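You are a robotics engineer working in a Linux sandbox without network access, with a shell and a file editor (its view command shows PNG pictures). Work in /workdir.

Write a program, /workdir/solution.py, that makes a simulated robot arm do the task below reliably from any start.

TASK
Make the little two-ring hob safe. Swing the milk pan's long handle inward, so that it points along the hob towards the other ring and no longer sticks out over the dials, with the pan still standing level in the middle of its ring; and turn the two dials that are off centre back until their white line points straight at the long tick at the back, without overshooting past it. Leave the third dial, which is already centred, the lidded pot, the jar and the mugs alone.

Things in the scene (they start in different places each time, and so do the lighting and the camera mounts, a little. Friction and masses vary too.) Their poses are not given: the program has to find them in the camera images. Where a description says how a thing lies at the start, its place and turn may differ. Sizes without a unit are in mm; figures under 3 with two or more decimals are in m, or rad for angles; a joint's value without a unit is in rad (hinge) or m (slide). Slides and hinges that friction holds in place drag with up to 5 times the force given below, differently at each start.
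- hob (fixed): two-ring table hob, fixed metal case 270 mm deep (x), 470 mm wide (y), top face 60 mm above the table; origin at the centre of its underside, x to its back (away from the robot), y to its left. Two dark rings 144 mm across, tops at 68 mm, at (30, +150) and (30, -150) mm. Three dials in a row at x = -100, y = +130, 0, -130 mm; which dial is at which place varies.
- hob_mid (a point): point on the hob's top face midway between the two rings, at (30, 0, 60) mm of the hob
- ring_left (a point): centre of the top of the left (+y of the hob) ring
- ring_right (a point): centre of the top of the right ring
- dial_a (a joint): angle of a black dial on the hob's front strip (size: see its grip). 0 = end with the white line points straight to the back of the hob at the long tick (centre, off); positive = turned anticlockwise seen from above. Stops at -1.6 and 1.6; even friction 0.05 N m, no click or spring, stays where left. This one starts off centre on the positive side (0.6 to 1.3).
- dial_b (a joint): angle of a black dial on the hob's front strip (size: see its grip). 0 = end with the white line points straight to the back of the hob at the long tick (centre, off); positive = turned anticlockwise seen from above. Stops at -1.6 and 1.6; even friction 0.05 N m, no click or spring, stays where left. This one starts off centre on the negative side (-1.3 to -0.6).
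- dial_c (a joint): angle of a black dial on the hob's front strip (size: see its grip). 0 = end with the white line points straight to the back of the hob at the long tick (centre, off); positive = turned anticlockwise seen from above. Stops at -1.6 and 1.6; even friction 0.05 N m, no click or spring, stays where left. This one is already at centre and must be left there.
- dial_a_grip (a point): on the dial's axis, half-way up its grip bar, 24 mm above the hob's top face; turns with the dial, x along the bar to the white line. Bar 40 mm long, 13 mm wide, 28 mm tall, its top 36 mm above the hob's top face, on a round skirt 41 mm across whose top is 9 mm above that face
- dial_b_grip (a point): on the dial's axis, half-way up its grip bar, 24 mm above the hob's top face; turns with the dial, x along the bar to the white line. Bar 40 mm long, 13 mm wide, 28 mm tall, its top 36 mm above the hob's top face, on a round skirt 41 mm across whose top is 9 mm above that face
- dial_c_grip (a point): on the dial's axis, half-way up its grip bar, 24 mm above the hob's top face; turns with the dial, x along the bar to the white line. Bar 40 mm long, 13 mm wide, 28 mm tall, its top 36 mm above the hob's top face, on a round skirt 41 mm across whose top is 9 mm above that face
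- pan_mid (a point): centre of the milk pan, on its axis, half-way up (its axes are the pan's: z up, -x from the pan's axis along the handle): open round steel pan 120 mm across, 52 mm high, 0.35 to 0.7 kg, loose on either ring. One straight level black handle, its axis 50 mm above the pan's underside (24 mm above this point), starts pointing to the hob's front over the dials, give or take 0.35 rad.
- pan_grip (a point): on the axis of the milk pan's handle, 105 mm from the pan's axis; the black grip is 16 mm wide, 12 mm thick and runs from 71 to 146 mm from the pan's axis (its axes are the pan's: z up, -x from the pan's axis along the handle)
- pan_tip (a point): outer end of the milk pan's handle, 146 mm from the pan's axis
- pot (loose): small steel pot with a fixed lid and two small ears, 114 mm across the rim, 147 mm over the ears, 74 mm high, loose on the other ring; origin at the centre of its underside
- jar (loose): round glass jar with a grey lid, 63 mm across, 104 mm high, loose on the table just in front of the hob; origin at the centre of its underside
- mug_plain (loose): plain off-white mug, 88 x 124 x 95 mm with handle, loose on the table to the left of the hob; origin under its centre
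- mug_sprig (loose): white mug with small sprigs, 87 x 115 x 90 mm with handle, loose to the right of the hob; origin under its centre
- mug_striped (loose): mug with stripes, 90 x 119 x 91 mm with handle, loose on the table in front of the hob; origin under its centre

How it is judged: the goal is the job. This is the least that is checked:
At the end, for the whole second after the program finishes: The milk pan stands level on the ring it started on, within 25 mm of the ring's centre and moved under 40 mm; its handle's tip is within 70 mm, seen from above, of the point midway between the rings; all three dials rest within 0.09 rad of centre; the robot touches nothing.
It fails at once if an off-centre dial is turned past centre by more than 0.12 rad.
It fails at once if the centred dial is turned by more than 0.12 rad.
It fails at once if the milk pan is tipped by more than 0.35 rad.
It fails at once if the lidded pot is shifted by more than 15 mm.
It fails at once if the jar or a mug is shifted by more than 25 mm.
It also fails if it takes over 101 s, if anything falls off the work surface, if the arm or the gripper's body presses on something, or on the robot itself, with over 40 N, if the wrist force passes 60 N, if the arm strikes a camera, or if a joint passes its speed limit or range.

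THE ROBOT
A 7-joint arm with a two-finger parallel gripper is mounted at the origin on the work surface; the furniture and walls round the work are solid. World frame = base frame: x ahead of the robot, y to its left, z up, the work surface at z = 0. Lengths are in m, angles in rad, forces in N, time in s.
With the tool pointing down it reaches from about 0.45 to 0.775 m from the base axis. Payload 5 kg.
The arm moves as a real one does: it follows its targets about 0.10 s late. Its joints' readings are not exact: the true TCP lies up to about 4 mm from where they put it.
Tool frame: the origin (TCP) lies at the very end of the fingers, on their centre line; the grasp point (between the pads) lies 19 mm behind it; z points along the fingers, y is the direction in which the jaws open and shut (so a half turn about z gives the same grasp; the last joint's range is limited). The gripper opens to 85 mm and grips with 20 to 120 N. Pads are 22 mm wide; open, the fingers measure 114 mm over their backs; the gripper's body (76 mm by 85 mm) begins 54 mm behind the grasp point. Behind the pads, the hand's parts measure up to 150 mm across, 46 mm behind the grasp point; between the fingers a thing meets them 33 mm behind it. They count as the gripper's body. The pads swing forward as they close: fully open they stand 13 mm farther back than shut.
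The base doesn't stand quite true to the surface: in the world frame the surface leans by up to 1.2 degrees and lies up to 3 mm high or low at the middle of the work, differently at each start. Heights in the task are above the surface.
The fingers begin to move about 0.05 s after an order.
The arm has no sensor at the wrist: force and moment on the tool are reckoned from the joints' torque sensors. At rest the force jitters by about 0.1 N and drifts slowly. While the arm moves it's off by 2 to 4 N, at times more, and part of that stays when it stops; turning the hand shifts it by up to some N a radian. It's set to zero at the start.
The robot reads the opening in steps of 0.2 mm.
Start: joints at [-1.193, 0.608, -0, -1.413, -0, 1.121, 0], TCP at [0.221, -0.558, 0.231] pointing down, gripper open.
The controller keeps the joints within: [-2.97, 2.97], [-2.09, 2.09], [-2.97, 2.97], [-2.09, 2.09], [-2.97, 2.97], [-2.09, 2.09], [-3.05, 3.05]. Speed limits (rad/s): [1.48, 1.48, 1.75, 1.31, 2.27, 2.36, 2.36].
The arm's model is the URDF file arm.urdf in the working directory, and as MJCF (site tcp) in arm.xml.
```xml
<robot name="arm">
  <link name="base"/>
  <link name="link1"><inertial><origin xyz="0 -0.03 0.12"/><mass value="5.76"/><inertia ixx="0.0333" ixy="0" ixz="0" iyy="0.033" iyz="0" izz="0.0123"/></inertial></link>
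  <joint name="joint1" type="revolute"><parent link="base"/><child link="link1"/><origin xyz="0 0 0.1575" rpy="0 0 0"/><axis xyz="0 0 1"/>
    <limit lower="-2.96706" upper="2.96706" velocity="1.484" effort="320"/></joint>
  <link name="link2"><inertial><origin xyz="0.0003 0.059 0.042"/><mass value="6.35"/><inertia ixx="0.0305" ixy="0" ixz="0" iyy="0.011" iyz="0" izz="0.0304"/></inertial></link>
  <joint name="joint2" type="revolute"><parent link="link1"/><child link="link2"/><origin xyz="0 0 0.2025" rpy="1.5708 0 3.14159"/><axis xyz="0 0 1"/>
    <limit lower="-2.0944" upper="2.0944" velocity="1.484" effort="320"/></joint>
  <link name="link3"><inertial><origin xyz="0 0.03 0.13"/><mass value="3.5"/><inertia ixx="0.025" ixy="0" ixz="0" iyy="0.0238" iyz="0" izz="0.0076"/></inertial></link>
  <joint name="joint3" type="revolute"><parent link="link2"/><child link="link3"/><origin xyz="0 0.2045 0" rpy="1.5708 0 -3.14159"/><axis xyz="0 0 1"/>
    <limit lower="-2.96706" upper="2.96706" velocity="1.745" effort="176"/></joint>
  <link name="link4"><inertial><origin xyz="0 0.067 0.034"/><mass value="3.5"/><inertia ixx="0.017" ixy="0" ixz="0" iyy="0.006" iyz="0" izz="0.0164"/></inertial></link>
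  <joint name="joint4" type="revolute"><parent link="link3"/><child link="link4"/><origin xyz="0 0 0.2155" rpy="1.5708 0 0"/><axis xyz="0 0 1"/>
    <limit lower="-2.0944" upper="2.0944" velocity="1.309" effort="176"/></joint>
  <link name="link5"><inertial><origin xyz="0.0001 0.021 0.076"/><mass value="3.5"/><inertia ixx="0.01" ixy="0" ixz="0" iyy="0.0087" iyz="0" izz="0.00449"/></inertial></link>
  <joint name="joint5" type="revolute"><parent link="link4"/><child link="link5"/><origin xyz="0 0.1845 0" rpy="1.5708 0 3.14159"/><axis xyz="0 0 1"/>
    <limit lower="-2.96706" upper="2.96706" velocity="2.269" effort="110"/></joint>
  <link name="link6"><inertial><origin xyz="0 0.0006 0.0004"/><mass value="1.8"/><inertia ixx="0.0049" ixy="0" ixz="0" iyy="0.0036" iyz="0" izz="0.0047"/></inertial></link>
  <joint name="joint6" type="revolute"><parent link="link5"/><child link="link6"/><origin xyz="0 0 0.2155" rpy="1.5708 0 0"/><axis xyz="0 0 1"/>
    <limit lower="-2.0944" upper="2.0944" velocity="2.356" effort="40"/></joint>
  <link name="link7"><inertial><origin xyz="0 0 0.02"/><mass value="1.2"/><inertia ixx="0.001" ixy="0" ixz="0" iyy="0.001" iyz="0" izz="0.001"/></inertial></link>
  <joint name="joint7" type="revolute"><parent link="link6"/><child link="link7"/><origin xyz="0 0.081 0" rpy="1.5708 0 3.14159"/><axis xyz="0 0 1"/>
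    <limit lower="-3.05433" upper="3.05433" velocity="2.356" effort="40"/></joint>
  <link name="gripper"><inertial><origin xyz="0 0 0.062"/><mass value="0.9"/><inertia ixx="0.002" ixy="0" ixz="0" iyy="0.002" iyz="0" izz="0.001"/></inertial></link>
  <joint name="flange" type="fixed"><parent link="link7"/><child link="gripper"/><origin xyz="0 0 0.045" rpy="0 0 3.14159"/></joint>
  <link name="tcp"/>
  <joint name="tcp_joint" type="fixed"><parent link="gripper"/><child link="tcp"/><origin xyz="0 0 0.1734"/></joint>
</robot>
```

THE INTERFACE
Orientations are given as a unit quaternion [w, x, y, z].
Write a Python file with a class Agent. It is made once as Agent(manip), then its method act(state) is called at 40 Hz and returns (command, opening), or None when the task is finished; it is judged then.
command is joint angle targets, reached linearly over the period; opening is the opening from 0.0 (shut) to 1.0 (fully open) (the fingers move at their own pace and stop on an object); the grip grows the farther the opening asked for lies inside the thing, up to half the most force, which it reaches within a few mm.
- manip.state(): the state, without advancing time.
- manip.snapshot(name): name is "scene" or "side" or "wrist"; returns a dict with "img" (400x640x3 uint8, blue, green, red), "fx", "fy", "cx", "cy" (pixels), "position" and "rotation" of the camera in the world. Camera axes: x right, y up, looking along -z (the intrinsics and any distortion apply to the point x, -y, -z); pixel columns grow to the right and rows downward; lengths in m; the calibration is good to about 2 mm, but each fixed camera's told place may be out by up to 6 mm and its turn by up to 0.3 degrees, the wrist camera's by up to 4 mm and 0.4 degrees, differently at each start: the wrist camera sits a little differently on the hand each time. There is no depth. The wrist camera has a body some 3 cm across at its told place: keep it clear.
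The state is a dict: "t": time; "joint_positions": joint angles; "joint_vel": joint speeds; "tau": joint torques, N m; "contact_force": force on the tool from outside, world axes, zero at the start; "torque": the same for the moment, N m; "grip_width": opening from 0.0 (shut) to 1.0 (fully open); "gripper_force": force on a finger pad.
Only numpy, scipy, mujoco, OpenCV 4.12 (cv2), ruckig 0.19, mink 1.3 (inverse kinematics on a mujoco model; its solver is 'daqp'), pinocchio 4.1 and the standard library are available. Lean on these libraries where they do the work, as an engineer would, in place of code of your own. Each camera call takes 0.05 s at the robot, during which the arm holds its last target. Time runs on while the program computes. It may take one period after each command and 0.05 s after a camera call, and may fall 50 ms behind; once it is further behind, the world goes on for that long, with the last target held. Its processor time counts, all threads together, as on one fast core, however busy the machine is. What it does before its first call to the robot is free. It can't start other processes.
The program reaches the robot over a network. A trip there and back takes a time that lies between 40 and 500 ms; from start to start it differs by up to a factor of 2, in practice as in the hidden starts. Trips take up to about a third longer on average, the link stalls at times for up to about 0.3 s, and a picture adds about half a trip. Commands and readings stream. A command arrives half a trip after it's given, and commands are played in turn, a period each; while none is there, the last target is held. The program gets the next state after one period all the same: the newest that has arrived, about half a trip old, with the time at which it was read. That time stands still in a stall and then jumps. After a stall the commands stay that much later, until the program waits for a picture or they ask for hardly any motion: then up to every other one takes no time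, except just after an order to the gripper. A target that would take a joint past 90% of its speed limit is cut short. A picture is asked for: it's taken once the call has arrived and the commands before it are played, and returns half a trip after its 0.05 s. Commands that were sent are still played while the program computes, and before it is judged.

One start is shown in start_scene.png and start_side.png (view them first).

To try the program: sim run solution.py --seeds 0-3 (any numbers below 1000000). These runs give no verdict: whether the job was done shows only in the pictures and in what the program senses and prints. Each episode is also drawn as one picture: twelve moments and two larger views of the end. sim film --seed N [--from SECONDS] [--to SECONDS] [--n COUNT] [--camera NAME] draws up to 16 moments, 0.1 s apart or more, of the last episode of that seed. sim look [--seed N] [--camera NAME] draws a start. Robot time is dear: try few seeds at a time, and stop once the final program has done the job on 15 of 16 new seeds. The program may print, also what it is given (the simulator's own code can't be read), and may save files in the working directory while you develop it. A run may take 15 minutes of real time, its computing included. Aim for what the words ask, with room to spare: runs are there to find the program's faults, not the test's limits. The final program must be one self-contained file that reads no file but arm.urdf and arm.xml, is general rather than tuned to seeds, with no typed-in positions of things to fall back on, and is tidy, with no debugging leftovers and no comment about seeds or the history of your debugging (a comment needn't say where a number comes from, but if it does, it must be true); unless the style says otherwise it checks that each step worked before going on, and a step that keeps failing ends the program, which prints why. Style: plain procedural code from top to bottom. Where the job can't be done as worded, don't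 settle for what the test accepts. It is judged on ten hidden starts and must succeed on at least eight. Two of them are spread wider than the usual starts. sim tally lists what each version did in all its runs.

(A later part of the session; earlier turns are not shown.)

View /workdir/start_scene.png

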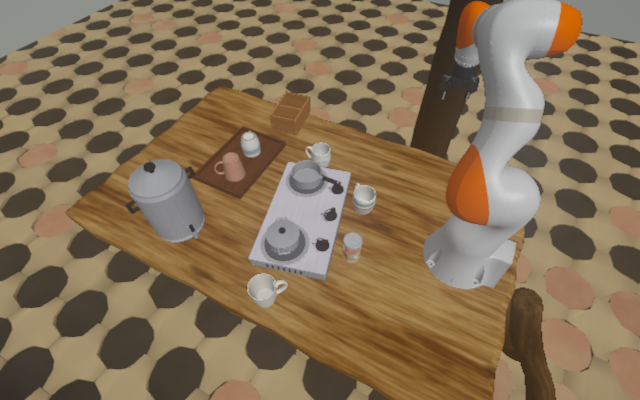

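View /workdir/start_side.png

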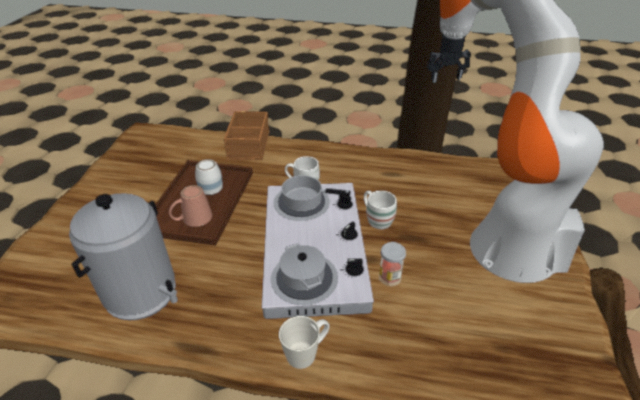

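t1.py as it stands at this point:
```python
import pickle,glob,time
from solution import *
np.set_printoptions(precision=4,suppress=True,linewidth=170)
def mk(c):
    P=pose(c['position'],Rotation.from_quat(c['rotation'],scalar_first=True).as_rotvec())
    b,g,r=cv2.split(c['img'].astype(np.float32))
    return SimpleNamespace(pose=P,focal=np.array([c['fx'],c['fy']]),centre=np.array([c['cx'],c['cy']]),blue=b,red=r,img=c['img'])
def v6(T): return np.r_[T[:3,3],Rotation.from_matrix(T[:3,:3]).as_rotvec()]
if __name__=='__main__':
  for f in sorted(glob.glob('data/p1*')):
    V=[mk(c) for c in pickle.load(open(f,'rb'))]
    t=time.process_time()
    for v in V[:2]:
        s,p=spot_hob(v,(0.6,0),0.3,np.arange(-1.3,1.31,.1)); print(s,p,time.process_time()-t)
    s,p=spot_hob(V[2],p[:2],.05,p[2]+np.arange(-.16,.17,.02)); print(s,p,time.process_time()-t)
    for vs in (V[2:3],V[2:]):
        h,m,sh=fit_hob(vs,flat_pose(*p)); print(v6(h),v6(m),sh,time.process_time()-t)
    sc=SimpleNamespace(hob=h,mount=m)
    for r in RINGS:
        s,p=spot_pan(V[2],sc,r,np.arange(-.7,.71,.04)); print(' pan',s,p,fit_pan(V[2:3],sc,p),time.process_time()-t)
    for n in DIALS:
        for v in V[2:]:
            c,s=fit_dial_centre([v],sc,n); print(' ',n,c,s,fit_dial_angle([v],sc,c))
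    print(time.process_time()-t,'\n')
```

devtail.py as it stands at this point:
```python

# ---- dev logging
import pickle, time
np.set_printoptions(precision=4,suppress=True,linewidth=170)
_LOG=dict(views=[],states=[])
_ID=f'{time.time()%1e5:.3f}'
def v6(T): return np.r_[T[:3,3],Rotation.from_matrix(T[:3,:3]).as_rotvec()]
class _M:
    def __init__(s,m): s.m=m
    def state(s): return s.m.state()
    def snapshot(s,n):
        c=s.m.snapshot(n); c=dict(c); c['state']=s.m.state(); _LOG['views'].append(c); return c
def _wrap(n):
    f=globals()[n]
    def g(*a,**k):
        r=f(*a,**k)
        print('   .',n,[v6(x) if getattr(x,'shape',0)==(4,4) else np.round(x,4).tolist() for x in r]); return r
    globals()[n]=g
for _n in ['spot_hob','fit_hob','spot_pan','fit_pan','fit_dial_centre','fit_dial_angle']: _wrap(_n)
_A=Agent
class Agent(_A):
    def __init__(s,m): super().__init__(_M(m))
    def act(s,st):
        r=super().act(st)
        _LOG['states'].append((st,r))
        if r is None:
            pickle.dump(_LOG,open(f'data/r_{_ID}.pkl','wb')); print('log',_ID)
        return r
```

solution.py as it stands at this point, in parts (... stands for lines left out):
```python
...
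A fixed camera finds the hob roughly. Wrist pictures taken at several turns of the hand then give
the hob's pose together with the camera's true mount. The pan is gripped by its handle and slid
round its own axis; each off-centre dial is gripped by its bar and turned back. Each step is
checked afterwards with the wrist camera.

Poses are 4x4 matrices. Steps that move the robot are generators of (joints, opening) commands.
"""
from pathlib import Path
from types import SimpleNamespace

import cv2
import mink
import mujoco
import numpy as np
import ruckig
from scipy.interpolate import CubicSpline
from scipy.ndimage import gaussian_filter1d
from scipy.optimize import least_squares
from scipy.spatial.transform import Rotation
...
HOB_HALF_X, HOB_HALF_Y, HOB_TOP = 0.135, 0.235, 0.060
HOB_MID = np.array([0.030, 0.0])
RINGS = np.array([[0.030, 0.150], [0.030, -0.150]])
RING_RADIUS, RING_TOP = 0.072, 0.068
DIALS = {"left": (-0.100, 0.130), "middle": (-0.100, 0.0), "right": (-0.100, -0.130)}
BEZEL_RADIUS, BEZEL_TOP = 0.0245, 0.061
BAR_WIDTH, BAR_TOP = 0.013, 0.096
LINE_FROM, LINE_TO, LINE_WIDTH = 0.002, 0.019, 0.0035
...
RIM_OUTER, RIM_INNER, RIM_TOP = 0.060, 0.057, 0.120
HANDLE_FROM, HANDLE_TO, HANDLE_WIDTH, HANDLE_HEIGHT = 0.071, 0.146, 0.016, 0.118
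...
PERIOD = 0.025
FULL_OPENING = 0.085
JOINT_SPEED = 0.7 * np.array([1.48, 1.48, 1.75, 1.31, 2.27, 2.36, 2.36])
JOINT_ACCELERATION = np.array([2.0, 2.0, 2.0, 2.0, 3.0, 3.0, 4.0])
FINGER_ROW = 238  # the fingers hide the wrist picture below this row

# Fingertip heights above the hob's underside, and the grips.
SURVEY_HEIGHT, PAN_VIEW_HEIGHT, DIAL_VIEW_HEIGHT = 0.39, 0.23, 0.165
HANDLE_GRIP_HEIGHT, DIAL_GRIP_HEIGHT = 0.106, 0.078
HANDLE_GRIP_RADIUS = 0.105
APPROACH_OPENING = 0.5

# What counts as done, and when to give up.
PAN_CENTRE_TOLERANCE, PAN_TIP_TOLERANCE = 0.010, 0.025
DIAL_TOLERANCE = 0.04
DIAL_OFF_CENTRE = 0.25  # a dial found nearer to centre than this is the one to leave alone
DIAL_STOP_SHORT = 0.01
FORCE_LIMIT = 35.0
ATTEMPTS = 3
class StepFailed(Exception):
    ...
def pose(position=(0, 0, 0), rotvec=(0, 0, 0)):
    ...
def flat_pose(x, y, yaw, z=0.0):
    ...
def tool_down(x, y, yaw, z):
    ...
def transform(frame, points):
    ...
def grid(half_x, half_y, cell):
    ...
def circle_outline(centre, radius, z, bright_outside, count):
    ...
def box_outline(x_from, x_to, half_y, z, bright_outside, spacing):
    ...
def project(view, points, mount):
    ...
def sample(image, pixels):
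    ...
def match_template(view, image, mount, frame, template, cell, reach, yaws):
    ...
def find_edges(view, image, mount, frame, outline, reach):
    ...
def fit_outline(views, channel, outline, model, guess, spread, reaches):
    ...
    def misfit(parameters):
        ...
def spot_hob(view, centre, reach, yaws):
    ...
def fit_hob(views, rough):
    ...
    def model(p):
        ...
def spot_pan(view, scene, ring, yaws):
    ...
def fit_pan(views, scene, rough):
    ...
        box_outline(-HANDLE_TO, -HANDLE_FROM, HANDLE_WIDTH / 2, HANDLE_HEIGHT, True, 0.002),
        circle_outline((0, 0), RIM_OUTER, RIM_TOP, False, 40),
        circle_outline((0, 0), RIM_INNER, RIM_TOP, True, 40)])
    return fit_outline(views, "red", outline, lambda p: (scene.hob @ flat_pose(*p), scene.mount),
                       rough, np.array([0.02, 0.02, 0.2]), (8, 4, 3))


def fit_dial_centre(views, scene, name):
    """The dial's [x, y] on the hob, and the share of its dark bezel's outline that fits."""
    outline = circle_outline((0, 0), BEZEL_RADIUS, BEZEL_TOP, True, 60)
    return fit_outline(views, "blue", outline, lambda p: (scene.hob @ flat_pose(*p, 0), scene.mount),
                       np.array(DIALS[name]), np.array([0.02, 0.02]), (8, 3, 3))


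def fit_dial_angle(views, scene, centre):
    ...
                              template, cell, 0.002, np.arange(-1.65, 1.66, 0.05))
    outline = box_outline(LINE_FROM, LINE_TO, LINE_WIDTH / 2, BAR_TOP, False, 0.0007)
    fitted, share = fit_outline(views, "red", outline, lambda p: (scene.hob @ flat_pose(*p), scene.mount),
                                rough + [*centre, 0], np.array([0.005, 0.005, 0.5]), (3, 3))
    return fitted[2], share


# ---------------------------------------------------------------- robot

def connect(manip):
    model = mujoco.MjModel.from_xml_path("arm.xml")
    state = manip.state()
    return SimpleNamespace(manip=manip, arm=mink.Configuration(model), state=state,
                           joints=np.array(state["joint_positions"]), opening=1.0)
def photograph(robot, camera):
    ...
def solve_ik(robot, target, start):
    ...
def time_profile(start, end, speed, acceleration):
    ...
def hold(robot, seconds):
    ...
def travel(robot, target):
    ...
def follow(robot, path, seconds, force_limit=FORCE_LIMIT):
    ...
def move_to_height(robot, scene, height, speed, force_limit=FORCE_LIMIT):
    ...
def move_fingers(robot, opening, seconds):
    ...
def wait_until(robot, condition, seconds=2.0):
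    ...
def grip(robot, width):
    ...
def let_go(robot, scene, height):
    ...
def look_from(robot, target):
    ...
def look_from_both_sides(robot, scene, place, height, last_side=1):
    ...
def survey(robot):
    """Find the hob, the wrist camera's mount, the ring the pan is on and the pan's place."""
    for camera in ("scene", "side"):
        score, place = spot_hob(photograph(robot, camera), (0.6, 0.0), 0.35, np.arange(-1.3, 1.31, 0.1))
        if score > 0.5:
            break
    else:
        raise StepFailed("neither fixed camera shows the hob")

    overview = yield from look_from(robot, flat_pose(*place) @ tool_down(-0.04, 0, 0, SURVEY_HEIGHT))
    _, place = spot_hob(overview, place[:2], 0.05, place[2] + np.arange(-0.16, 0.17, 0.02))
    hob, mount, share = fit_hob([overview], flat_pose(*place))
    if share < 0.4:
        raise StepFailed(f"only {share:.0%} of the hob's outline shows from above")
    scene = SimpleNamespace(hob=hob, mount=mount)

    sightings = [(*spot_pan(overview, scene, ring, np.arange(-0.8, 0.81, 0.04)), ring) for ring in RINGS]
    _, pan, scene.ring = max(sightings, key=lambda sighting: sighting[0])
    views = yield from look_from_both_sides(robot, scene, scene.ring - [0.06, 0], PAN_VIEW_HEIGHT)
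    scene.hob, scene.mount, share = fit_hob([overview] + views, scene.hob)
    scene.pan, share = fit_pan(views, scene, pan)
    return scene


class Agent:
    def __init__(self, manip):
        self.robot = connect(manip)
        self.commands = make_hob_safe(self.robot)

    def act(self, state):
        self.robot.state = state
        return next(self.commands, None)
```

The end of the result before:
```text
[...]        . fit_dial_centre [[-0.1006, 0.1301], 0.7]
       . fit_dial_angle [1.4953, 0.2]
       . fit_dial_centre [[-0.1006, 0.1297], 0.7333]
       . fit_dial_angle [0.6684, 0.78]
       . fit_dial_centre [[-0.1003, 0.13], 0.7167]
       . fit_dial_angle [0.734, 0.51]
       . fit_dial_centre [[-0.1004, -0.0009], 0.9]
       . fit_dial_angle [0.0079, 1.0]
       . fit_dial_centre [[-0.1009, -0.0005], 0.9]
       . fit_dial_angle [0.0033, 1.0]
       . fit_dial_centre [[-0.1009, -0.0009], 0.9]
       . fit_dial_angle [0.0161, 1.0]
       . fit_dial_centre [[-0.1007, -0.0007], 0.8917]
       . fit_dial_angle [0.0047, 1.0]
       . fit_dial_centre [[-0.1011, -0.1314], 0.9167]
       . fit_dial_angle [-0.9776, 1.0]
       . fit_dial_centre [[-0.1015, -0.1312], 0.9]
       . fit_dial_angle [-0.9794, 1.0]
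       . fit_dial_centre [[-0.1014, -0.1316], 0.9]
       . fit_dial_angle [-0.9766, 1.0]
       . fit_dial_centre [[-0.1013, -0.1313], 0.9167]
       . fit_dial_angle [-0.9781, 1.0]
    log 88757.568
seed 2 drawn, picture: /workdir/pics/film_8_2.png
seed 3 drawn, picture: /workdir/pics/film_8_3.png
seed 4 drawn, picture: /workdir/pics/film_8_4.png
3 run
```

```bash
cd /workdir; ls -la data; sed -i "s/^_ID=.*/import os/; s/            pickle.dump(_LOG/            _ID=os.urandom(3).hex(); pickle.dump(_LOG/" devtail.py; cat > t2.py <<'E'
import sys
from t1 import *
L=pickle.load(open(sys.argv[1],'rb'))
I=[c['img'] for c in L['views']][1:9]
cv2.imwrite('m.png',np.vstack([np.hstack(I[i:i+2]) for i in range(0,8,2)]))
m=mujoco.MjModel.from_xml_path('arm.xml'); A=mink.Configuration(m)
for c in L['views'][1:]:
    A.update(c['state']['joint_positions']); T=A.get_transform_frame_to_world('tcp','site').as_matrix()
    print(c['state']['t'],v6(np.linalg.inv(T)@mk(c).pose),c['state']['contact_force'])
E
python t2.py data/r_88757.568.pkl
```

View /workdir/m.png

```text
total 22284
drwxr-xr-x 2 agent agent     4096 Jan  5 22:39 .
drwxr-xr-x 4 agent agent     4096 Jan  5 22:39 ..
-rw-r--r-- 1 agent agent  3074846 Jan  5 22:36 p1_1799188612.970.pkl
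-rw-r--r-- 1 agent agent  3074846 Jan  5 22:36 p1_1799188613.009.pkl
-rw-r--r-- 1 agent agent  3074846 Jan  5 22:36 p1_1799188613.272.pkl
-rw-r--r-- 1 agent agent  3074846 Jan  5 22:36 p1_1799188613.476.pkl
-rw-r--r-- 1 agent agent 10504099 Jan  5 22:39 r_88757.568.pkl
2.9167 [ 0.0699 -0.0066 -0.1422  2.0687  2.0691  0.2947] [ 5.49   -0.5303 -0.2512]
5.3917 [ 0.0699 -0.0066 -0.1423  2.0694  2.0682  0.2945] [1.4175 0.5012 0.9961]
8.45 [ 0.0699 -0.0066 -0.1422  2.0686  2.0691  0.2947] [7.8622 4.6167 0.2896]
10.025 [ 0.0699 -0.0066 -0.1422  2.0687  2.069   0.2947] [8.9312 4.163  0.5615]
13.1 [ 0.0699 -0.0066 -0.1422  2.0688  2.0689  0.2947] [1.7872 1.2648 1.5063]
15.2333 [ 0.0699 -0.0066 -0.1422  2.0687  2.0691  0.2947] [ 6.839  -0.5278  0.9642]
17.65 [ 0.0699 -0.0065 -0.1422  2.0686  2.0692  0.2947] [ 7.0957  6.1859 -0.0445]
20.725 [ 0.0699 -0.0066 -0.1422  2.0688  2.0689  0.2947] [1.5859 2.5411 0.2049]
22.8333 [ 0.0699 -0.0066 -0.1422  2.0687  2.0691  0.2947] [ 5.1482  1.4931 -0.0085]
25.2417 [ 0.0699 -0.0066 -0.1422  2.0686  2.0691  0.2947] [ 5.8817  5.6515 -0.5379]
28.3333 [ 0.0699 -0.0066 -0.1422  2.069   2.0688  0.2946] [-0.1009  1.5468 -0.0144]
30.4667 [ 0.0699 -0.0066 -0.1422  2.0687  2.0691  0.2947] [ 5.5266  1.9542 -0.396 ]
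```

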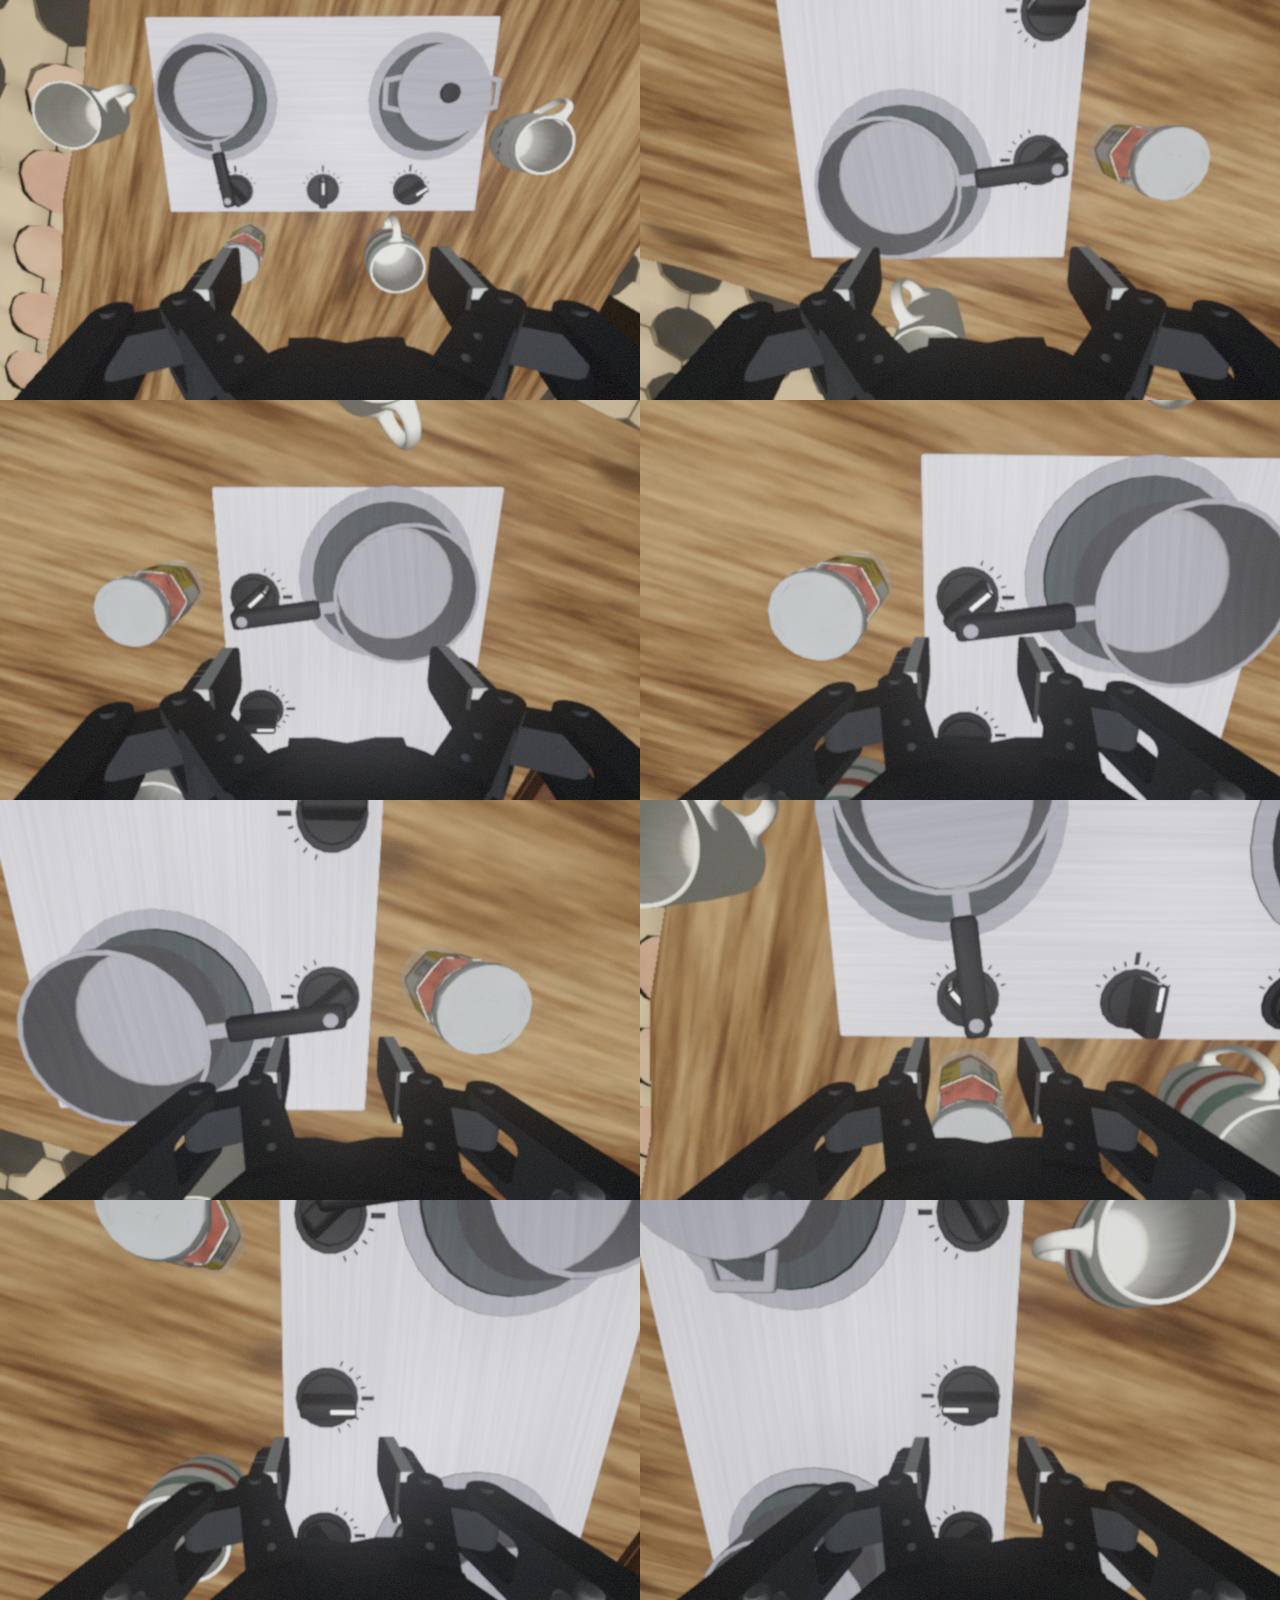

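```bash
cd /workdir; python - <<'E'
s=open('solution.py').read()
a=s.index('def fit_dial_centre'); b=s.index('# ---------------------------------------------------------------- robot')
s=s[:a]+'''def fit_dial(view, scene, name):
    """The dial's [x, y, angle] on the hob, and the share of its outline that fits.

    The centre comes from the dark bezel round the skirt, the angle from the white line.
    """
    bezel = circle_outline((0, 0), BEZEL_RADIUS, BEZEL_TOP, True, 60)
    centre, bezel_share = fit_outline([view], "blue", bezel, lambda p: (scene.hob @ flat_pose(*p, 0), scene.mount),
                                      np.array(DIALS[name]), np.array([0.02, 0.02]), (10, 3, 3))
    cell = 0.0007
    x, y = grid(LINE_TO, 0.005, cell)
    template = (x > LINE_FROM) & (np.abs(y) < LINE_WIDTH / 2)
    _, rough = match_template(view, view.red, scene.mount, scene.hob @ flat_pose(*centre, 0, BAR_TOP),
                              template, cell, 0.002, np.arange(-1.65, 1.66, 0.05))
    line = box_outline(LINE_FROM, LINE_TO, LINE_WIDTH / 2, BAR_TOP, False, 0.0007)
    fitted, line_share = fit_outline([view], "red", line, lambda p: (scene.hob @ flat_pose(*p), scene.mount),
                                     rough + [*centre, 0], np.array([0.005, 0.005, 0.5]), (3, 3))
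    return np.append(centre, fitted[2]), min(bezel_share, line_share)


'''+s[b:]
a=s.index('    scene.hob, scene.mount, share = fit_hob([overview] + views'); b=s.index('class Agent')
s=s[:a]+'''    scene.hob, scene.mount, share = fit_hob([overview] + views, scene.hob)
    if share < 0.3:
        raise StepFailed("the wrist pictures do not agree on where the hob is")
    scene.pan, share = fit_pan(views, scene, pan)
    if share < 0.3:
        raise StepFailed("the pan is not to be seen on either ring")
    return scene


def grip_and_turn(robot, scene, start, goal, grasp, width, clear_height):
    """Take a thing from `start` to `goal`, both [x, y, yaw] on the hob, without lifting it.

    `grasp` is the TCP's pose relative to the thing. Ends clear of it, whether or not it worked.
    """
    def path(s):
        return scene.hob @ flat_pose(*(start + s * (goal - start))) @ grasp

    robot.opening = APPROACH_OPENING
    yield from travel(robot, path(0) @ pose((0, 0, grasp[2, 3] - clear_height)))
    if not (yield from move_to_height(robot, scene, grasp[2, 3], 0.08)):
        print("The fingers met something on the way down.")
    elif not (yield from grip(robot, width)):
        print("The fingers did not get hold.")
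    elif not (yield from follow(robot, path, max(abs(goal[2] - start[2]) / TURN_SPEED, 0.8))):
        print("The turn took too much force.")
    yield from hold(robot, 0.3)
    yield from let_go(robot, scene, clear_height)


def swing_pan(robot, scene):
    """Turn the pan about its axis until it sits mid-ring with its handle towards the other ring."""
    goal = np.append(scene.ring, np.sign(scene.ring[1]) * np.pi / 2)
    grasp = tool_down(-HANDLE_GRIP_RADIUS, 0, 0, HANDLE_GRIP_HEIGHT)
    pan = scene.pan
    for _ in range(ATTEMPTS):
        yield from grip_and_turn(robot, scene, pan, goal, grasp, HANDLE_WIDTH, CLEAR_HEIGHT)
        view = yield from look_from(robot, scene.hob @ flat_pose(*goal) @ tool_down(-0.11, 0, 0, PAN_VIEW_HEIGHT))
        _, pan = spot_pan(view, scene, scene.ring, goal[2] / 2 + np.arange(-1.4, 1.41, 0.04))
        pan, share = fit_pan([view], scene, pan)
        if share < 0.3:
            raise StepFailed("the pan is not to be seen on its ring after the swing")
        off_centre = np.linalg.norm(pan[:2] - scene.ring)
        tip_gap = np.linalg.norm(transform(flat_pose(*pan), np.array([-HANDLE_TO, 0, 0]))[:2] - HOB_MID)
        print(f"Pan: {1000 * off_centre:.1f} mm from its ring's centre, tip {1000 * tip_gap:.1f} mm from mid-hob.")
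        if off_centre < PAN_CENTRE_TOLERANCE and tip_gap < PAN_TIP_TOLERANCE:
            return
    raise StepFailed(f"the pan is still out of place after {ATTEMPTS} attempts")


def read_dial(views, scene, name):
    """The dial's [x, y, angle], averaged over the pictures that show it clearly."""
    readings = [dial for dial, share in (fit_dial(view, scene, name) for view in views) if share > 0.6]
    if not readings:
        raise StepFailed(f"the {name} dial cannot be read")
    return np.mean(readings, axis=0)


def centre_dial(robot, scene, name):
    """Turn the dial back to centre, unless it is the one already there."""
    above = scene.hob @ tool_down(*DIALS[name], 0, CLEAR_HEIGHT)
    dial = read_dial([(yield from look_from(robot, above))], scene, name)
    if abs(dial[2]) < DIAL_OFF_CENTRE:
        print(f"The {name} dial is at {dial[2]:+.3f} rad: left alone.")
        return
    views = yield from look_from_both_sides(robot, scene, DIALS[name], CLEAR_HEIGHT, np.sign(dial[2]))
    dial = read_dial(views, scene, name)
    grasp = tool_down(0, 0, 0, DIAL_GRIP_HEIGHT)
    for _ in range(ATTEMPTS):
        goal = np.append(dial[:2], np.sign(dial[2]) * DIAL_STOP_SHORT)
        yield from grip_and_turn(robot, scene, dial, goal, grasp, BAR_WIDTH, CLEAR_HEIGHT)
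        angle = read_dial([(yield from look_from(robot, above))], scene, name)[2]
        print(f"The {name} dial went from {dial[2]:+.3f} to {angle:+.3f} rad.")
        if abs(angle) < DIAL_TOLERANCE:
            return
        dial[2] = angle
    raise StepFailed(f"the {name} dial is still off centre after {ATTEMPTS} attempts")


def make_hob_safe(robot):
    try:
        scene = yield from survey(robot)
        yield from swing_pan(robot, scene)  # first, because the handle hides and blocks a dial
        for name in DIALS:
            yield from centre_dial(robot, scene, name)
        print("The hob is safe.")
    except StepFailed as failure:
        print(f"Stopped: {failure}.")


'''+s[b:]
s=s.replace("SURVEY_HEIGHT, PAN_VIEW_HEIGHT, DIAL_VIEW_HEIGHT = 0.39, 0.23, 0.165","SURVEY_HEIGHT, PAN_VIEW_HEIGHT, CLEAR_HEIGHT = 0.39, 0.23, 0.16")
s=s.replace("APPROACH_OPENING = 0.5\n","APPROACH_OPENING = 0.5\nTURN_SPEED = 0.55\n").replace("from pathlib import Path\n","")
open('solution.py','w').write(s)
E
sed -i "s/'fit_dial_centre','fit_dial_angle'/'fit_dial'/" devtail.py; tail -8 devtail.py; cat solution.py devtail.py > dev.py; sim run dev.py --seeds 1-2
```

```text
class Agent(_A):
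    def __init__(s,m): super().__init__(_M(m))
    def act(s,st):
        r=super().act(st)
        _LOG['states'].append((st,r))
        if r is None:
            _ID=os.urandom(3).hex(); pickle.dump(_LOG,open(f'data/r_{_ID}.pkl','wb')); print('log',_ID)
        return r
seed 1: ran (51.64 s, 0.6 s of it while the program computed)
  peaks (forces smoothed over 0.04 s; joint_speed as a share of its limit): {'wrist_N': 7.48, 'joint_speed': 0.7}
  printed:
       . spot_hob [0.8256, [0.6418, 0.1248, 0.1]]
       . spot_hob [0.8683, [0.6425, 0.1128, 0.06]]
       . fit_hob [array([ 0.6426,  0.1158, -0.0019,  0.0005,  0.0133,  0.0694]), array([ 0.    , -0.0001,  0.0005,  0.0004, -0.0001, -0.    ]), 0.9484]
       . spot_pan [0.7542, [0.0266, 0.1475, -0.16]]
       . spot_pan [0.2435, [0.0009, -0.1636, -0.48]]
       . fit_hob [array([ 0.6466,  0.1149, -0.0028, -0.0018,  0.012 ,  0.0868]), array([ 0.0004,  0.0023,  0.0006,  0.0028, -0.0057,  0.0163]), 0.5355]
       . fit_pan [[0.0264, 0.147, -0.1543], 0.6524]
       . spot_pan [0.8361, [0.0285, 0.15, 1.5854]]
       . fit_pan [[0.0294, 0.1502, 1.5799], 0.6951]
    Pan: 0.6 mm from its ring's centre, tip 4.3 mm from mid-hob.
       . fit_dial [[-0.1007, 0.1304, 0.7867], 0.8833]
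       . fit_dial [[-0.1004, 0.1308, 0.7843], 0.8833]
       . fit_dial [[-0.1002, 0.1299, 0.7818], 0.8833]
       . fit_dial [[-0.1007, 0.1303, 0.035], 0.9]
    The left dial went from +0.783 to +0.035 rad.
       . fit_dial [[-0.1014, -0.0003, -0.0224], 0.9]
    The middle dial is at -0.022 rad: left alone.
       . fit_dial [[-0.1024, -0.1309, -0.714], 0.8833]
       . fit_dial [[-0.102, -0.1311, -0.7112], 0.8833]
       . fit_dial [[-0.1021, -0.1305, -0.714], 0.9]
       . fit_dial [[-0.1024, -0.1308, 0.0165], 0.9]
    The right dial went from -0.713 to +0.017 rad.
    The hob is safe.
    log 19b650
seed 2: ran (50.24 s, 0.58 s of it while the program computed)
  peaks (forces smoothed over 0.04 s; joint_speed as a share of its limit): {'wrist_N': 10.32, 'joint_speed': 0.69}
  printed:
       . spot_hob [0.776, [0.5573, -0.0943, -0.6]]
       . spot_hob [0.8488, [0.5566, -0.116, -0.62]]
       . fit_hob [array([ 0.5592, -0.1171, -0.0026,  0.0103, -0.003 , -0.6261]), array([ 0.    , -0.0002,  0.0006, -0.    , -0.0005, -0.0001]), 0.9387]
       . spot_pan [0.2337, [0.0178, 0.1259, 0.12]]
       . spot_pan [0.5145, [0.0304, -0.147, -0.12]]
       . fit_hob [array([ 0.5653, -0.1176, -0.0041,  0.0161, -0.0072, -0.615 ]), array([-0.0028,  0.0034,  0.0002,  0.0031, -0.0023,  0.0112]), 0.5226]
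       . fit_pan [[0.0302, -0.1455, -0.1108], 0.5793]
       . spot_pan [0.8085, [0.033, -0.1484, -1.5454]]
       . fit_pan [[0.0312, -0.1496, -1.5637], 0.6768]
    Pan: 1.3 mm from its ring's centre, tip 3.6 mm from mid-hob.
       . fit_dial [[-0.1022, 0.1309, -0.0022], 0.9]
    The left dial is at -0.002 rad: left alone.
       . fit_dial [[-0.1014, 0.0004, 1.1772], 0.9]
       . fit_dial [[-0.1006, 0.0007, 1.1733], 0.78]
       . fit_dial [[-0.1011, -0.0005, 1.1796], 0.9]
       . fit_dial [[-0.1015, 0.0004, 0.0219], 0.9]
    The middle dial went from +1.176 to +0.022 rad.
       . fit_dial [[-0.1008, -0.1303, -0.949], 0.9]
       . fit_dial [[-0.1004, -0.1313, -0.9434], 0.86]
       . fit_dial [[-0.0999, -0.1298, -0.9517], 0.9]
       . fit_dial [[-0.1009, -0.1302, 0.0044], 0.9]
    The right dial went from -0.948 to +0.004 rad.
    The hob is safe.
    log 146c27
seed 1 drawn, picture: /workdir/pics/film_10_1.png
seed 2 drawn, picture: /workdir/pics/film_10_2.png
2 run
```

View /workdir/pics/film_10_1.png

```bash
cd /workdir; cat > t3.py <<'E'
import sys
from t1 import *
L=pickle.load(open(sys.argv[1],'rb'))
m=mujoco.MjModel.from_xml_path('arm.xml'); A=mink.Configuration(m)
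for st,r in L['states'][::5]:
    if r is None or (st['grip_width']>0.3 and r[1]>0.3): continue
    A.update(st['joint_positions']); T=A.get_transform_frame_to_world('tcp','site').as_matrix()
    print(f"{st['t']:.2f}",T[:3,3],f"yaw {np.arctan2(T[1,0],T[0,0]):.3f} cmd {r[1]*85:.1f} w {st['grip_width']*85:.1f} gf {st['gripper_force']:.1f}",st['contact_force'].round(1),st['torque'].round(2))
E
python t3.py data/r_19b650.pkl
```

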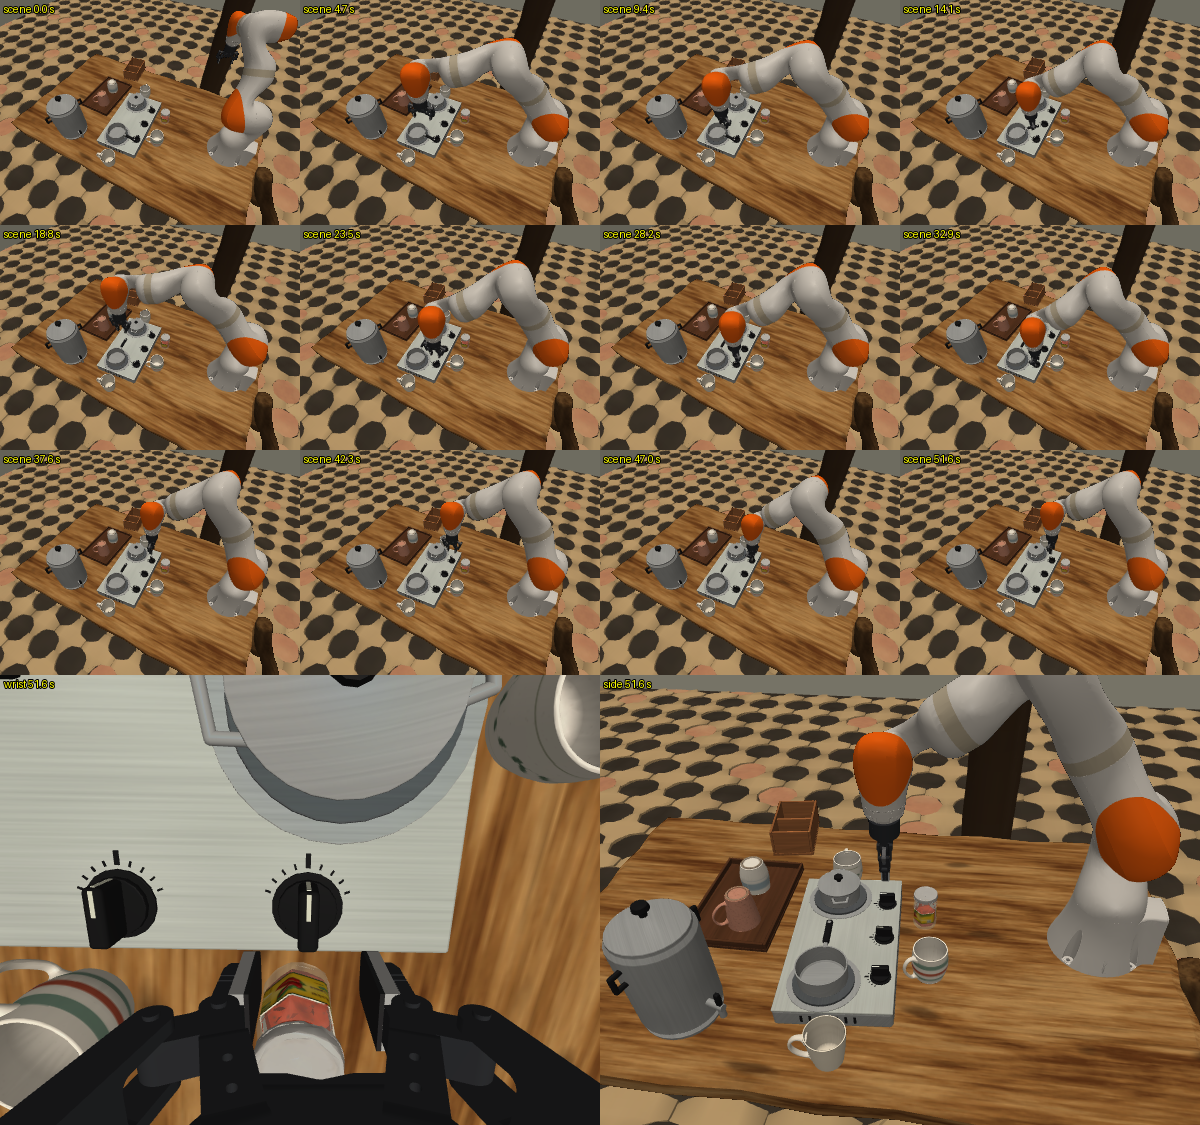

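```text
11.52 [0.5567 0.271  0.104 ] yaw -0.067 cmd 21.4 w 40.4 gf 0.0 [3.2 4.7 1.5] [ 0.09 -0.24  0.45]
11.64 [0.5567 0.271  0.1039] yaw -0.067 cmd 18.5 w 31.7 gf 0.0 [3.1 4.7 1.5] [ 0.09 -0.21  0.46]
11.76 [0.5567 0.271  0.1039] yaw -0.067 cmd 15.6 w 22.9 gf 0.0 [3.1 4.8 1.4] [ 0.1  -0.22  0.45]
11.88 [0.5567 0.271  0.1039] yaw -0.067 cmd 12.7 w 19.9 gf 0.0 [3.  4.7 1.4] [ 0.1  -0.21  0.45]
12.01 [0.5567 0.271  0.1039] yaw -0.067 cmd 11.0 w 17.1 gf 0.0 [3.  4.6 1.4] [ 0.09 -0.21  0.45]
12.12 [0.5568 0.271  0.104 ] yaw -0.068 cmd 11.0 w 14.9 gf 40.5 [2.  4.8 5.1] [ 0.16 -0.02  0.46]
12.27 [0.5568 0.271  0.1041] yaw -0.067 cmd 11.0 w 14.7 gf 58.3 [2.5 4.2 4.8] [ 0.03 -0.08  0.44]
12.38 [0.5568 0.271  0.1041] yaw -0.067 cmd 11.0 w 14.7 gf 58.3 [2.4 4.2 4.9] [ 0.03 -0.06  0.44]
12.52 [0.5568 0.2709 0.1041] yaw -0.067 cmd 11.0 w 14.7 gf 58.3 [2.8 4.7 4.8] [ 0.08 -0.21  0.42]
12.64 [0.5567 0.2695 0.1041] yaw -0.051 cmd 11.0 w 14.7 gf 58.3 [2.  8.3 4.7] [ 0.43 -0.17  0.62]
12.75 [0.5566 0.2657 0.1041] yaw -0.013 cmd 11.0 w 14.7 gf 58.3 [0.3 8.4 3.5] [ 0.48 -0.01  0.62]
12.88 [0.5569 0.2587 0.1041] yaw 0.054 cmd 11.0 w 14.7 gf 58.3 [1.9 8.5 2. ] [0.47 0.01 0.71]
13.01 [0.5577 0.2517 0.1041] yaw 0.122 cmd 11.0 w 14.7 gf 58.3 [1.6 6.7 3.1] [ 0.38 -0.08  0.55]
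13.14 [0.5591 0.2442 0.1041] yaw 0.195 cmd 11.0 w 14.7 gf 58.4 [0.7 8.5 2.6] [0.45 0.05 0.67]
13.26 [0.5607 0.2378 0.1041] yaw 0.259 cmd 11.0 w 14.7 gf 58.4 [1.5 9.9 2.4] [0.47 0.02 0.79]
13.38 [0.5627 0.2315 0.1041] yaw 0.323 cmd 11.0 w 14.7 gf 58.3 [1.1 8.5 2.4] [0.4  0.02 0.66]
13.50 [0.5654 0.2248 0.104 ] yaw 0.391 cmd 11.0 w 14.7 gf 58.3 [0.4 9.8 2.8] [ 0.41 -0.05  0.78]
13.64 [0.5689 0.2176 0.104 ] yaw 0.469 cmd 11.0 w 14.7 gf 58.3 [0.3 8.6 0.7] [0.3  0.03 0.67]
13.73 [0.5715 0.213  0.1039] yaw 0.519 cmd 11.0 w 14.7 gf 58.3 [-0.1  9.7  0.2] [0.3  0.04 0.75]
13.85 [0.5751 0.2074 0.1039] yaw 0.583 cmd 11.0 w 14.7 gf 58.3 [-0.4 10.1 -0.2] [0.27 0.01 0.78]
14.01 [0.5806 0.2002 0.1038] yaw 0.670 cmd 11.0 w 14.7 gf 58.3 [ 0.2  8.9 -0.2] [ 0.26 -0.06  0.65]
14.13 [0.5854 0.1948 0.1038] yaw 0.738 cmd 11.0 w 14.7 gf 58.3 [-0.7  9.1 -1.2] [ 0.24 -0.03  0.66]
14.26 [0.5906 0.1898 0.1037] yaw 0.807 cmd 11.0 w 14.7 gf 58.3 [-1.1  9.1 -1.2] [ 0.21 -0.11  0.67]
14.36 [0.5949 0.186  0.1036] yaw 0.861 cmd 11.0 w 14.7 gf 58.3 [-1.9  9.  -2.2] [ 0.15 -0.06  0.66]
14.51 [0.6018 0.1808 0.1036] yaw 0.944 cmd 11.0 w 14.7 gf 58.4 [-1.   9.2 -2.2] [ 0.17 -0.09  0.61]
14.62 [0.6073 0.1773 0.1035] yaw 1.004 cmd 11.0 w 14.7 gf 58.4 [-1.6  9.9 -1.8] [ 0.21 -0.09  0.65]
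14.74 [0.613  0.1741 0.1034] yaw 1.067 cmd 11.0 w 14.7 gf 58.4 [-1.5  8.8 -1.5] [ 0.2  -0.12  0.56]
14.87 [0.6195 0.171  0.1034] yaw 1.135 cmd 11.0 w 14.7 gf 58.4 [-2.7  9.8 -2.4] [ 0.18 -0.06  0.66]
15.00 [0.6268 0.1682 0.1033] yaw 1.208 cmd 11.0 w 14.7 gf 58.4 [-2.1  7.6 -2. ] [ 0.15 -0.09  0.49]
15.12 [0.6337 0.166  0.1032] yaw 1.277 cmd 11.0 w 14.7 gf 58.4 [-3.7  8.2 -0.2] [ 0.3  -0.14  0.58]
15.26 [0.6412 0.1642 0.1031] yaw 1.350 cmd 11.0 w 14.7 gf 58.4 [-2.7  9.3 -3.3] [ 0.12 -0.04  0.52]
15.38 [0.648  0.163  0.1031] yaw 1.414 cmd 11.0 w 14.7 gf 58.4 [-3.3  8.4 -1.4] [ 0.23 -0.11  0.5 ]
15.51 [0.6557 0.1622 0.103 ] yaw 1.487 cmd 11.0 w 14.7 gf 58.4 [-3.6  8.1 -2.7] [ 0.12 -0.06  0.47]
15.62 [0.662  0.162  0.1029] yaw 1.546 cmd 11.0 w 14.7 gf 58.4 [-5.3  8.  -2.6] [ 0.14 -0.02  0.57]
15.76 [0.6694 0.1622 0.1028] yaw 1.615 cmd 11.0 w 14.7 gf 58.4 [-4.3  9.8 -1.9] [ 0.26 -0.08  0.52]
15.88 [0.6729 0.1625 0.1027] yaw 1.648 cmd 11.0 w 14.7 gf 58.4 [-5.3  8.5 -1.9] [ 0.22 -0.06  0.56]
15.99 [0.6738 0.1625 0.1027] yaw 1.656 cmd 14.3 w 14.7 gf 58.4 [-6.   8.3 -2.1] [ 0.21 -0.04  0.58]
16.14 [0.6739 0.1626 0.1027] yaw 1.657 cmd 22.6 w 14.7 gf 58.4 [-6.1  8.1 -1.8] [ 0.24 -0.04  0.57]
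16.24 [0.6739 0.1626 0.1027] yaw 1.658 cmd 30.9 w 14.7 gf 58.4 [-6.3  8.1 -1.7] [ 0.25 -0.05  0.59]
16.35 [0.6739 0.1626 0.1027] yaw 1.658 cmd 39.2 w 17.9 gf 0.0 [-6.8  8.   0.1] [0.22 0.17 0.67]
28.93 [0.5363 0.2362 0.0767] yaw 0.870 cmd 19.0 w 41.9 gf 0.0 [ 0.   9.4 -0.3] [ 0.28 -0.03  0.64]
29.04 [0.5363 0.2362 0.0763] yaw 0.870 cmd 16.1 w 32.4 gf 0.0 [0.3 9.5 0.4] [ 0.29 -0.06  0.64]
29.17 [0.5364 0.2362 0.0763] yaw 0.870 cmd 13.2 w 23.1 gf 0.0 [0.5 9.7 0.4] [ 0.28 -0.07  0.65]
29.29 [0.5364 0.2363 0.0763] yaw 0.870 cmd 10.3 w 17.7 gf 0.0 [0.4 9.6 0.4] [ 0.29 -0.05  0.65]
29.43 [0.5364 0.2363 0.0763] yaw 0.870 cmd 8.0 w 14.7 gf 0.0 [0.4 9.6 0.5] [ 0.28 -0.06  0.63]
29.54 [0.5364 0.2363 0.0763] yaw 0.870 cmd 8.0 w 12.3 gf 28.8 [-0.5  9.3  5.2] [0.25 0.19 0.43]
29.67 [0.5364 0.2363 0.0764] yaw 0.870 cmd 8.0 w 11.7 gf 58.6 [-1.   9.1  5.8] [0.2  0.32 0.43]
29.80 [0.5364 0.2363 0.0764] yaw 0.870 cmd 8.0 w 11.7 gf 58.6 [-1.1  9.   5.9] [0.19 0.33 0.43]
29.92 [0.5364 0.2363 0.0764] yaw 0.870 cmd 8.0 w 11.7 gf 58.6 [-1.1  9.   6. ] [0.17 0.34 0.43]
30.05 [0.5364 0.2363 0.0764] yaw 0.864 cmd 8.0 w 11.7 gf 58.3 [-2.   8.2  6.5] [0.15 0.33 0.75]
30.15 [0.5364 0.2363 0.0764] yaw 0.843 cmd 8.0 w 11.7 gf 58.4 [-2.   8.3  6.5] [0.13 0.33 0.88]
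30.28 [0.5364 0.2362 0.0764] yaw 0.785 cmd 8.0 w 11.7 gf 58.4 [-1.8  8.1  6.1] [0.09 0.35 0.88]
30.42 [0.5364 0.2362 0.0764] yaw 0.714 cmd 8.0 w 11.7 gf 58.4 [0.1 8.2 6.8] [0.08 0.23 0.85]
30.53 [0.5364 0.2362 0.0764] yaw 0.651 cmd 8.0 w 11.7 gf 58.4 [-0.6  7.8  6.8] [0.06 0.22 0.89]
30.63 [0.5364 0.2362 0.0764] yaw 0.597 cmd 8.0 w 11.7 gf 58.4 [-1.   6.5  6. ] [-0.03  0.29  0.83]
30.79 [0.5364 0.2362 0.0764] yaw 0.510 cmd 8.0 w 11.7 gf 58.4 [0.4 6.3 7. ] [-0.03  0.17  0.8 ]
30.93 [0.5364 0.2362 0.0764] yaw 0.438 cmd 8.0 w 11.7 gf 58.4 [0.6 5.6 6.2] [-0.1   0.21  0.79]
31.04 [0.5364 0.2362 0.0764] yaw 0.374 cmd 8.0 w 11.7 gf 58.4 [0.  4.8 6.2] [-0.14  0.22  0.73]
31.17 [0.5364 0.2362 0.0764] yaw 0.306 cmd 8.0 w 11.7 gf 58.4 [-0.1  5.1  6.7] [-0.15  0.16  0.78]
31.29 [0.5364 0.2362 0.0764] yaw 0.238 cmd 8.0 w 11.7 gf 58.4 [0.8 3.4 6.7] [-0.23  0.16  0.67]
31.41 [0.5364 0.2362 0.0764] yaw 0.176 cmd 8.0 w 11.7 gf 58.4 [0.9 4.  7.4] [-0.24  0.1   0.73]
31.53 [0.5364 0.2362 0.0764] yaw 0.124 cmd 8.0 w 11.7 gf 58.4 [0.3 3.2 6.5] [-0.29  0.18  0.66]
31.67 [0.5364 0.2361 0.0764] yaw 0.101 cmd 8.0 w 11.7 gf 58.4 [-0.1  4.2  6.9] [-0.27  0.15  0.74]
31.78 [0.5364 0.2361 0.0764] yaw 0.097 cmd 15.3 w 11.7 gf 58.4 [-0.3  4.2  6.7] [-0.27  0.2   0.73]
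31.91 [0.5364 0.2361 0.0764] yaw 0.097 cmd 24.3 w 11.7 gf 58.4 [-0.4  4.3  6.7] [-0.26  0.19  0.75]
32.04 [0.5364 0.2361 0.0764] yaw 0.097 cmd 33.4 w 12.3 gf 30.3 [ 0.6  4.7 -1.7] [-0.19  0.04  0.72]
32.17 [0.5364 0.2363 0.0763] yaw 0.097 cmd 42.5 w 21.0 gf 0.0 [0.4 6.3 1. ] [ 0.16 -0.11  0.51]
45.04 [ 0.5572 -0.0241  0.077 ] yaw -0.626 cmd 19.0 w 42.5 gf 0.0 [2.1 2.3 1.6] [-0.06 -0.16  0.26]
45.17 [ 0.5572 -0.0241  0.0767] yaw -0.626 cmd 16.7 w 32.8 gf 0.0 [2.  2.1 1.5] [-0.03 -0.15  0.22]
45.29 [ 0.5573 -0.0241  0.0766] yaw -0.626 cmd 13.8 w 22.2 gf 0.0 [1.9 2.1 1.7] [-0.05 -0.15  0.23]
45.41 [ 0.5573 -0.0241  0.0766] yaw -0.626 cmd 10.9 w 17.7 gf 0.0 [2.  2.1 1.6] [-0.05 -0.15  0.24]
45.53 [ 0.5573 -0.0241  0.0766] yaw -0.626 cmd 8.0 w 15.1 gf 0.0 [2.  2.  1.5] [-0.03 -0.15  0.24]
45.66 [ 0.5572 -0.0242  0.0767] yaw -0.626 cmd 8.0 w 12.5 gf 20.4 [0.1 1.  5.4] [-0.23  0.25  0.15]
45.77 [ 0.5572 -0.0242  0.0768] yaw -0.626 cmd 8.0 w 11.7 gf 58.6 [-0.6  0.6  7.9] [-0.27  0.43  0.14]
45.92 [ 0.5572 -0.0242  0.0768] yaw -0.626 cmd 8.0 w 11.7 gf 58.6 [-0.7  0.7  8.1] [-0.27  0.44  0.14]
46.02 [ 0.5572 -0.0242  0.0768] yaw -0.626 cmd 8.0 w 11.7 gf 58.6 [-0.8  0.6  8. ] [-0.26  0.45  0.13]
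46.16 [ 0.5572 -0.0242  0.0768] yaw -0.619 cmd 8.0 w 11.7 gf 58.6 [-0.9  0.5  8. ] [-0.26  0.47  0.12]
46.27 [ 0.5572 -0.0242  0.0768] yaw -0.593 cmd 8.0 w 11.7 gf 58.6 [-1.2  0.9  8.8] [-0.28  0.45  0.13]
46.40 [ 0.5572 -0.0242  0.0768] yaw -0.533 cmd 8.0 w 11.7 gf 58.5 [-0.3  1.9  8.7] [-0.23  0.42  0.24]
46.53 [ 0.5572 -0.0242  0.0768] yaw -0.462 cmd 8.0 w 11.7 gf 58.5 [0.  2.  7.7] [-0.13  0.46  0.25]
46.66 [ 0.5572 -0.0242  0.0768] yaw -0.394 cmd 8.0 w 11.7 gf 58.5 [-0.8  3.1  8.4] [-0.14  0.42  0.27]
46.79 [ 0.5572 -0.0241  0.0768] yaw -0.322 cmd 8.0 w 11.7 gf 58.5 [0.9 3.6 8.3] [-0.08  0.38  0.39]
46.92 [ 0.5572 -0.0241  0.0768] yaw -0.254 cmd 8.0 w 11.7 gf 58.4 [0.3 4.4 8. ] [-0.03  0.41  0.4 ]
47.02 [ 0.5572 -0.0241  0.0768] yaw -0.195 cmd 8.0 w 11.7 gf 58.4 [-0.1  4.   8.3] [-0.02  0.38  0.35]
47.16 [ 0.5572 -0.0241  0.0768] yaw -0.123 cmd 8.0 w 11.7 gf 58.5 [-0.9  5.   8. ] [0.04 0.43 0.38]
47.29 [ 0.5572 -0.0241  0.0768] yaw -0.051 cmd 8.0 w 11.7 gf 58.5 [-0.4  4.6  7.7] [0.08 0.45 0.38]
47.39 [ 0.5572 -0.0241  0.0768] yaw 0.002 cmd 8.0 w 11.7 gf 58.5 [-1.5  4.7  7.7] [0.09 0.47 0.34]
47.54 [ 0.5572 -0.0241  0.0768] yaw 0.059 cmd 8.0 w 11.7 gf 58.5 [-0.6  4.9  8.8] [0.09 0.36 0.38]
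47.65 [ 0.5572 -0.0241  0.0768] yaw 0.073 cmd 8.0 w 11.7 gf 58.5 [-0.1  4.9  8.3] [0.11 0.38 0.38]
47.77 [ 0.5572 -0.0241  0.0768] yaw 0.076 cmd 15.3 w 11.7 gf 58.5 [0.1 5.1 8.5] [0.11 0.36 0.4 ]
47.91 [ 0.5572 -0.0241  0.0768] yaw 0.077 cmd 24.3 w 11.7 gf 58.5 [0.1 5.  8.6] [0.11 0.35 0.4 ]
48.04 [ 0.5572 -0.0241  0.0768] yaw 0.077 cmd 33.4 w 11.9 gf 51.8 [0.5 5.2 7.9] [0.09 0.29 0.43]
48.16 [ 0.5573 -0.0241  0.0766] yaw 0.077 cmd 42.5 w 19.9 gf 0.0 [2.9 5.2 1.8] [ 0.11 -0.24  0.47]
```

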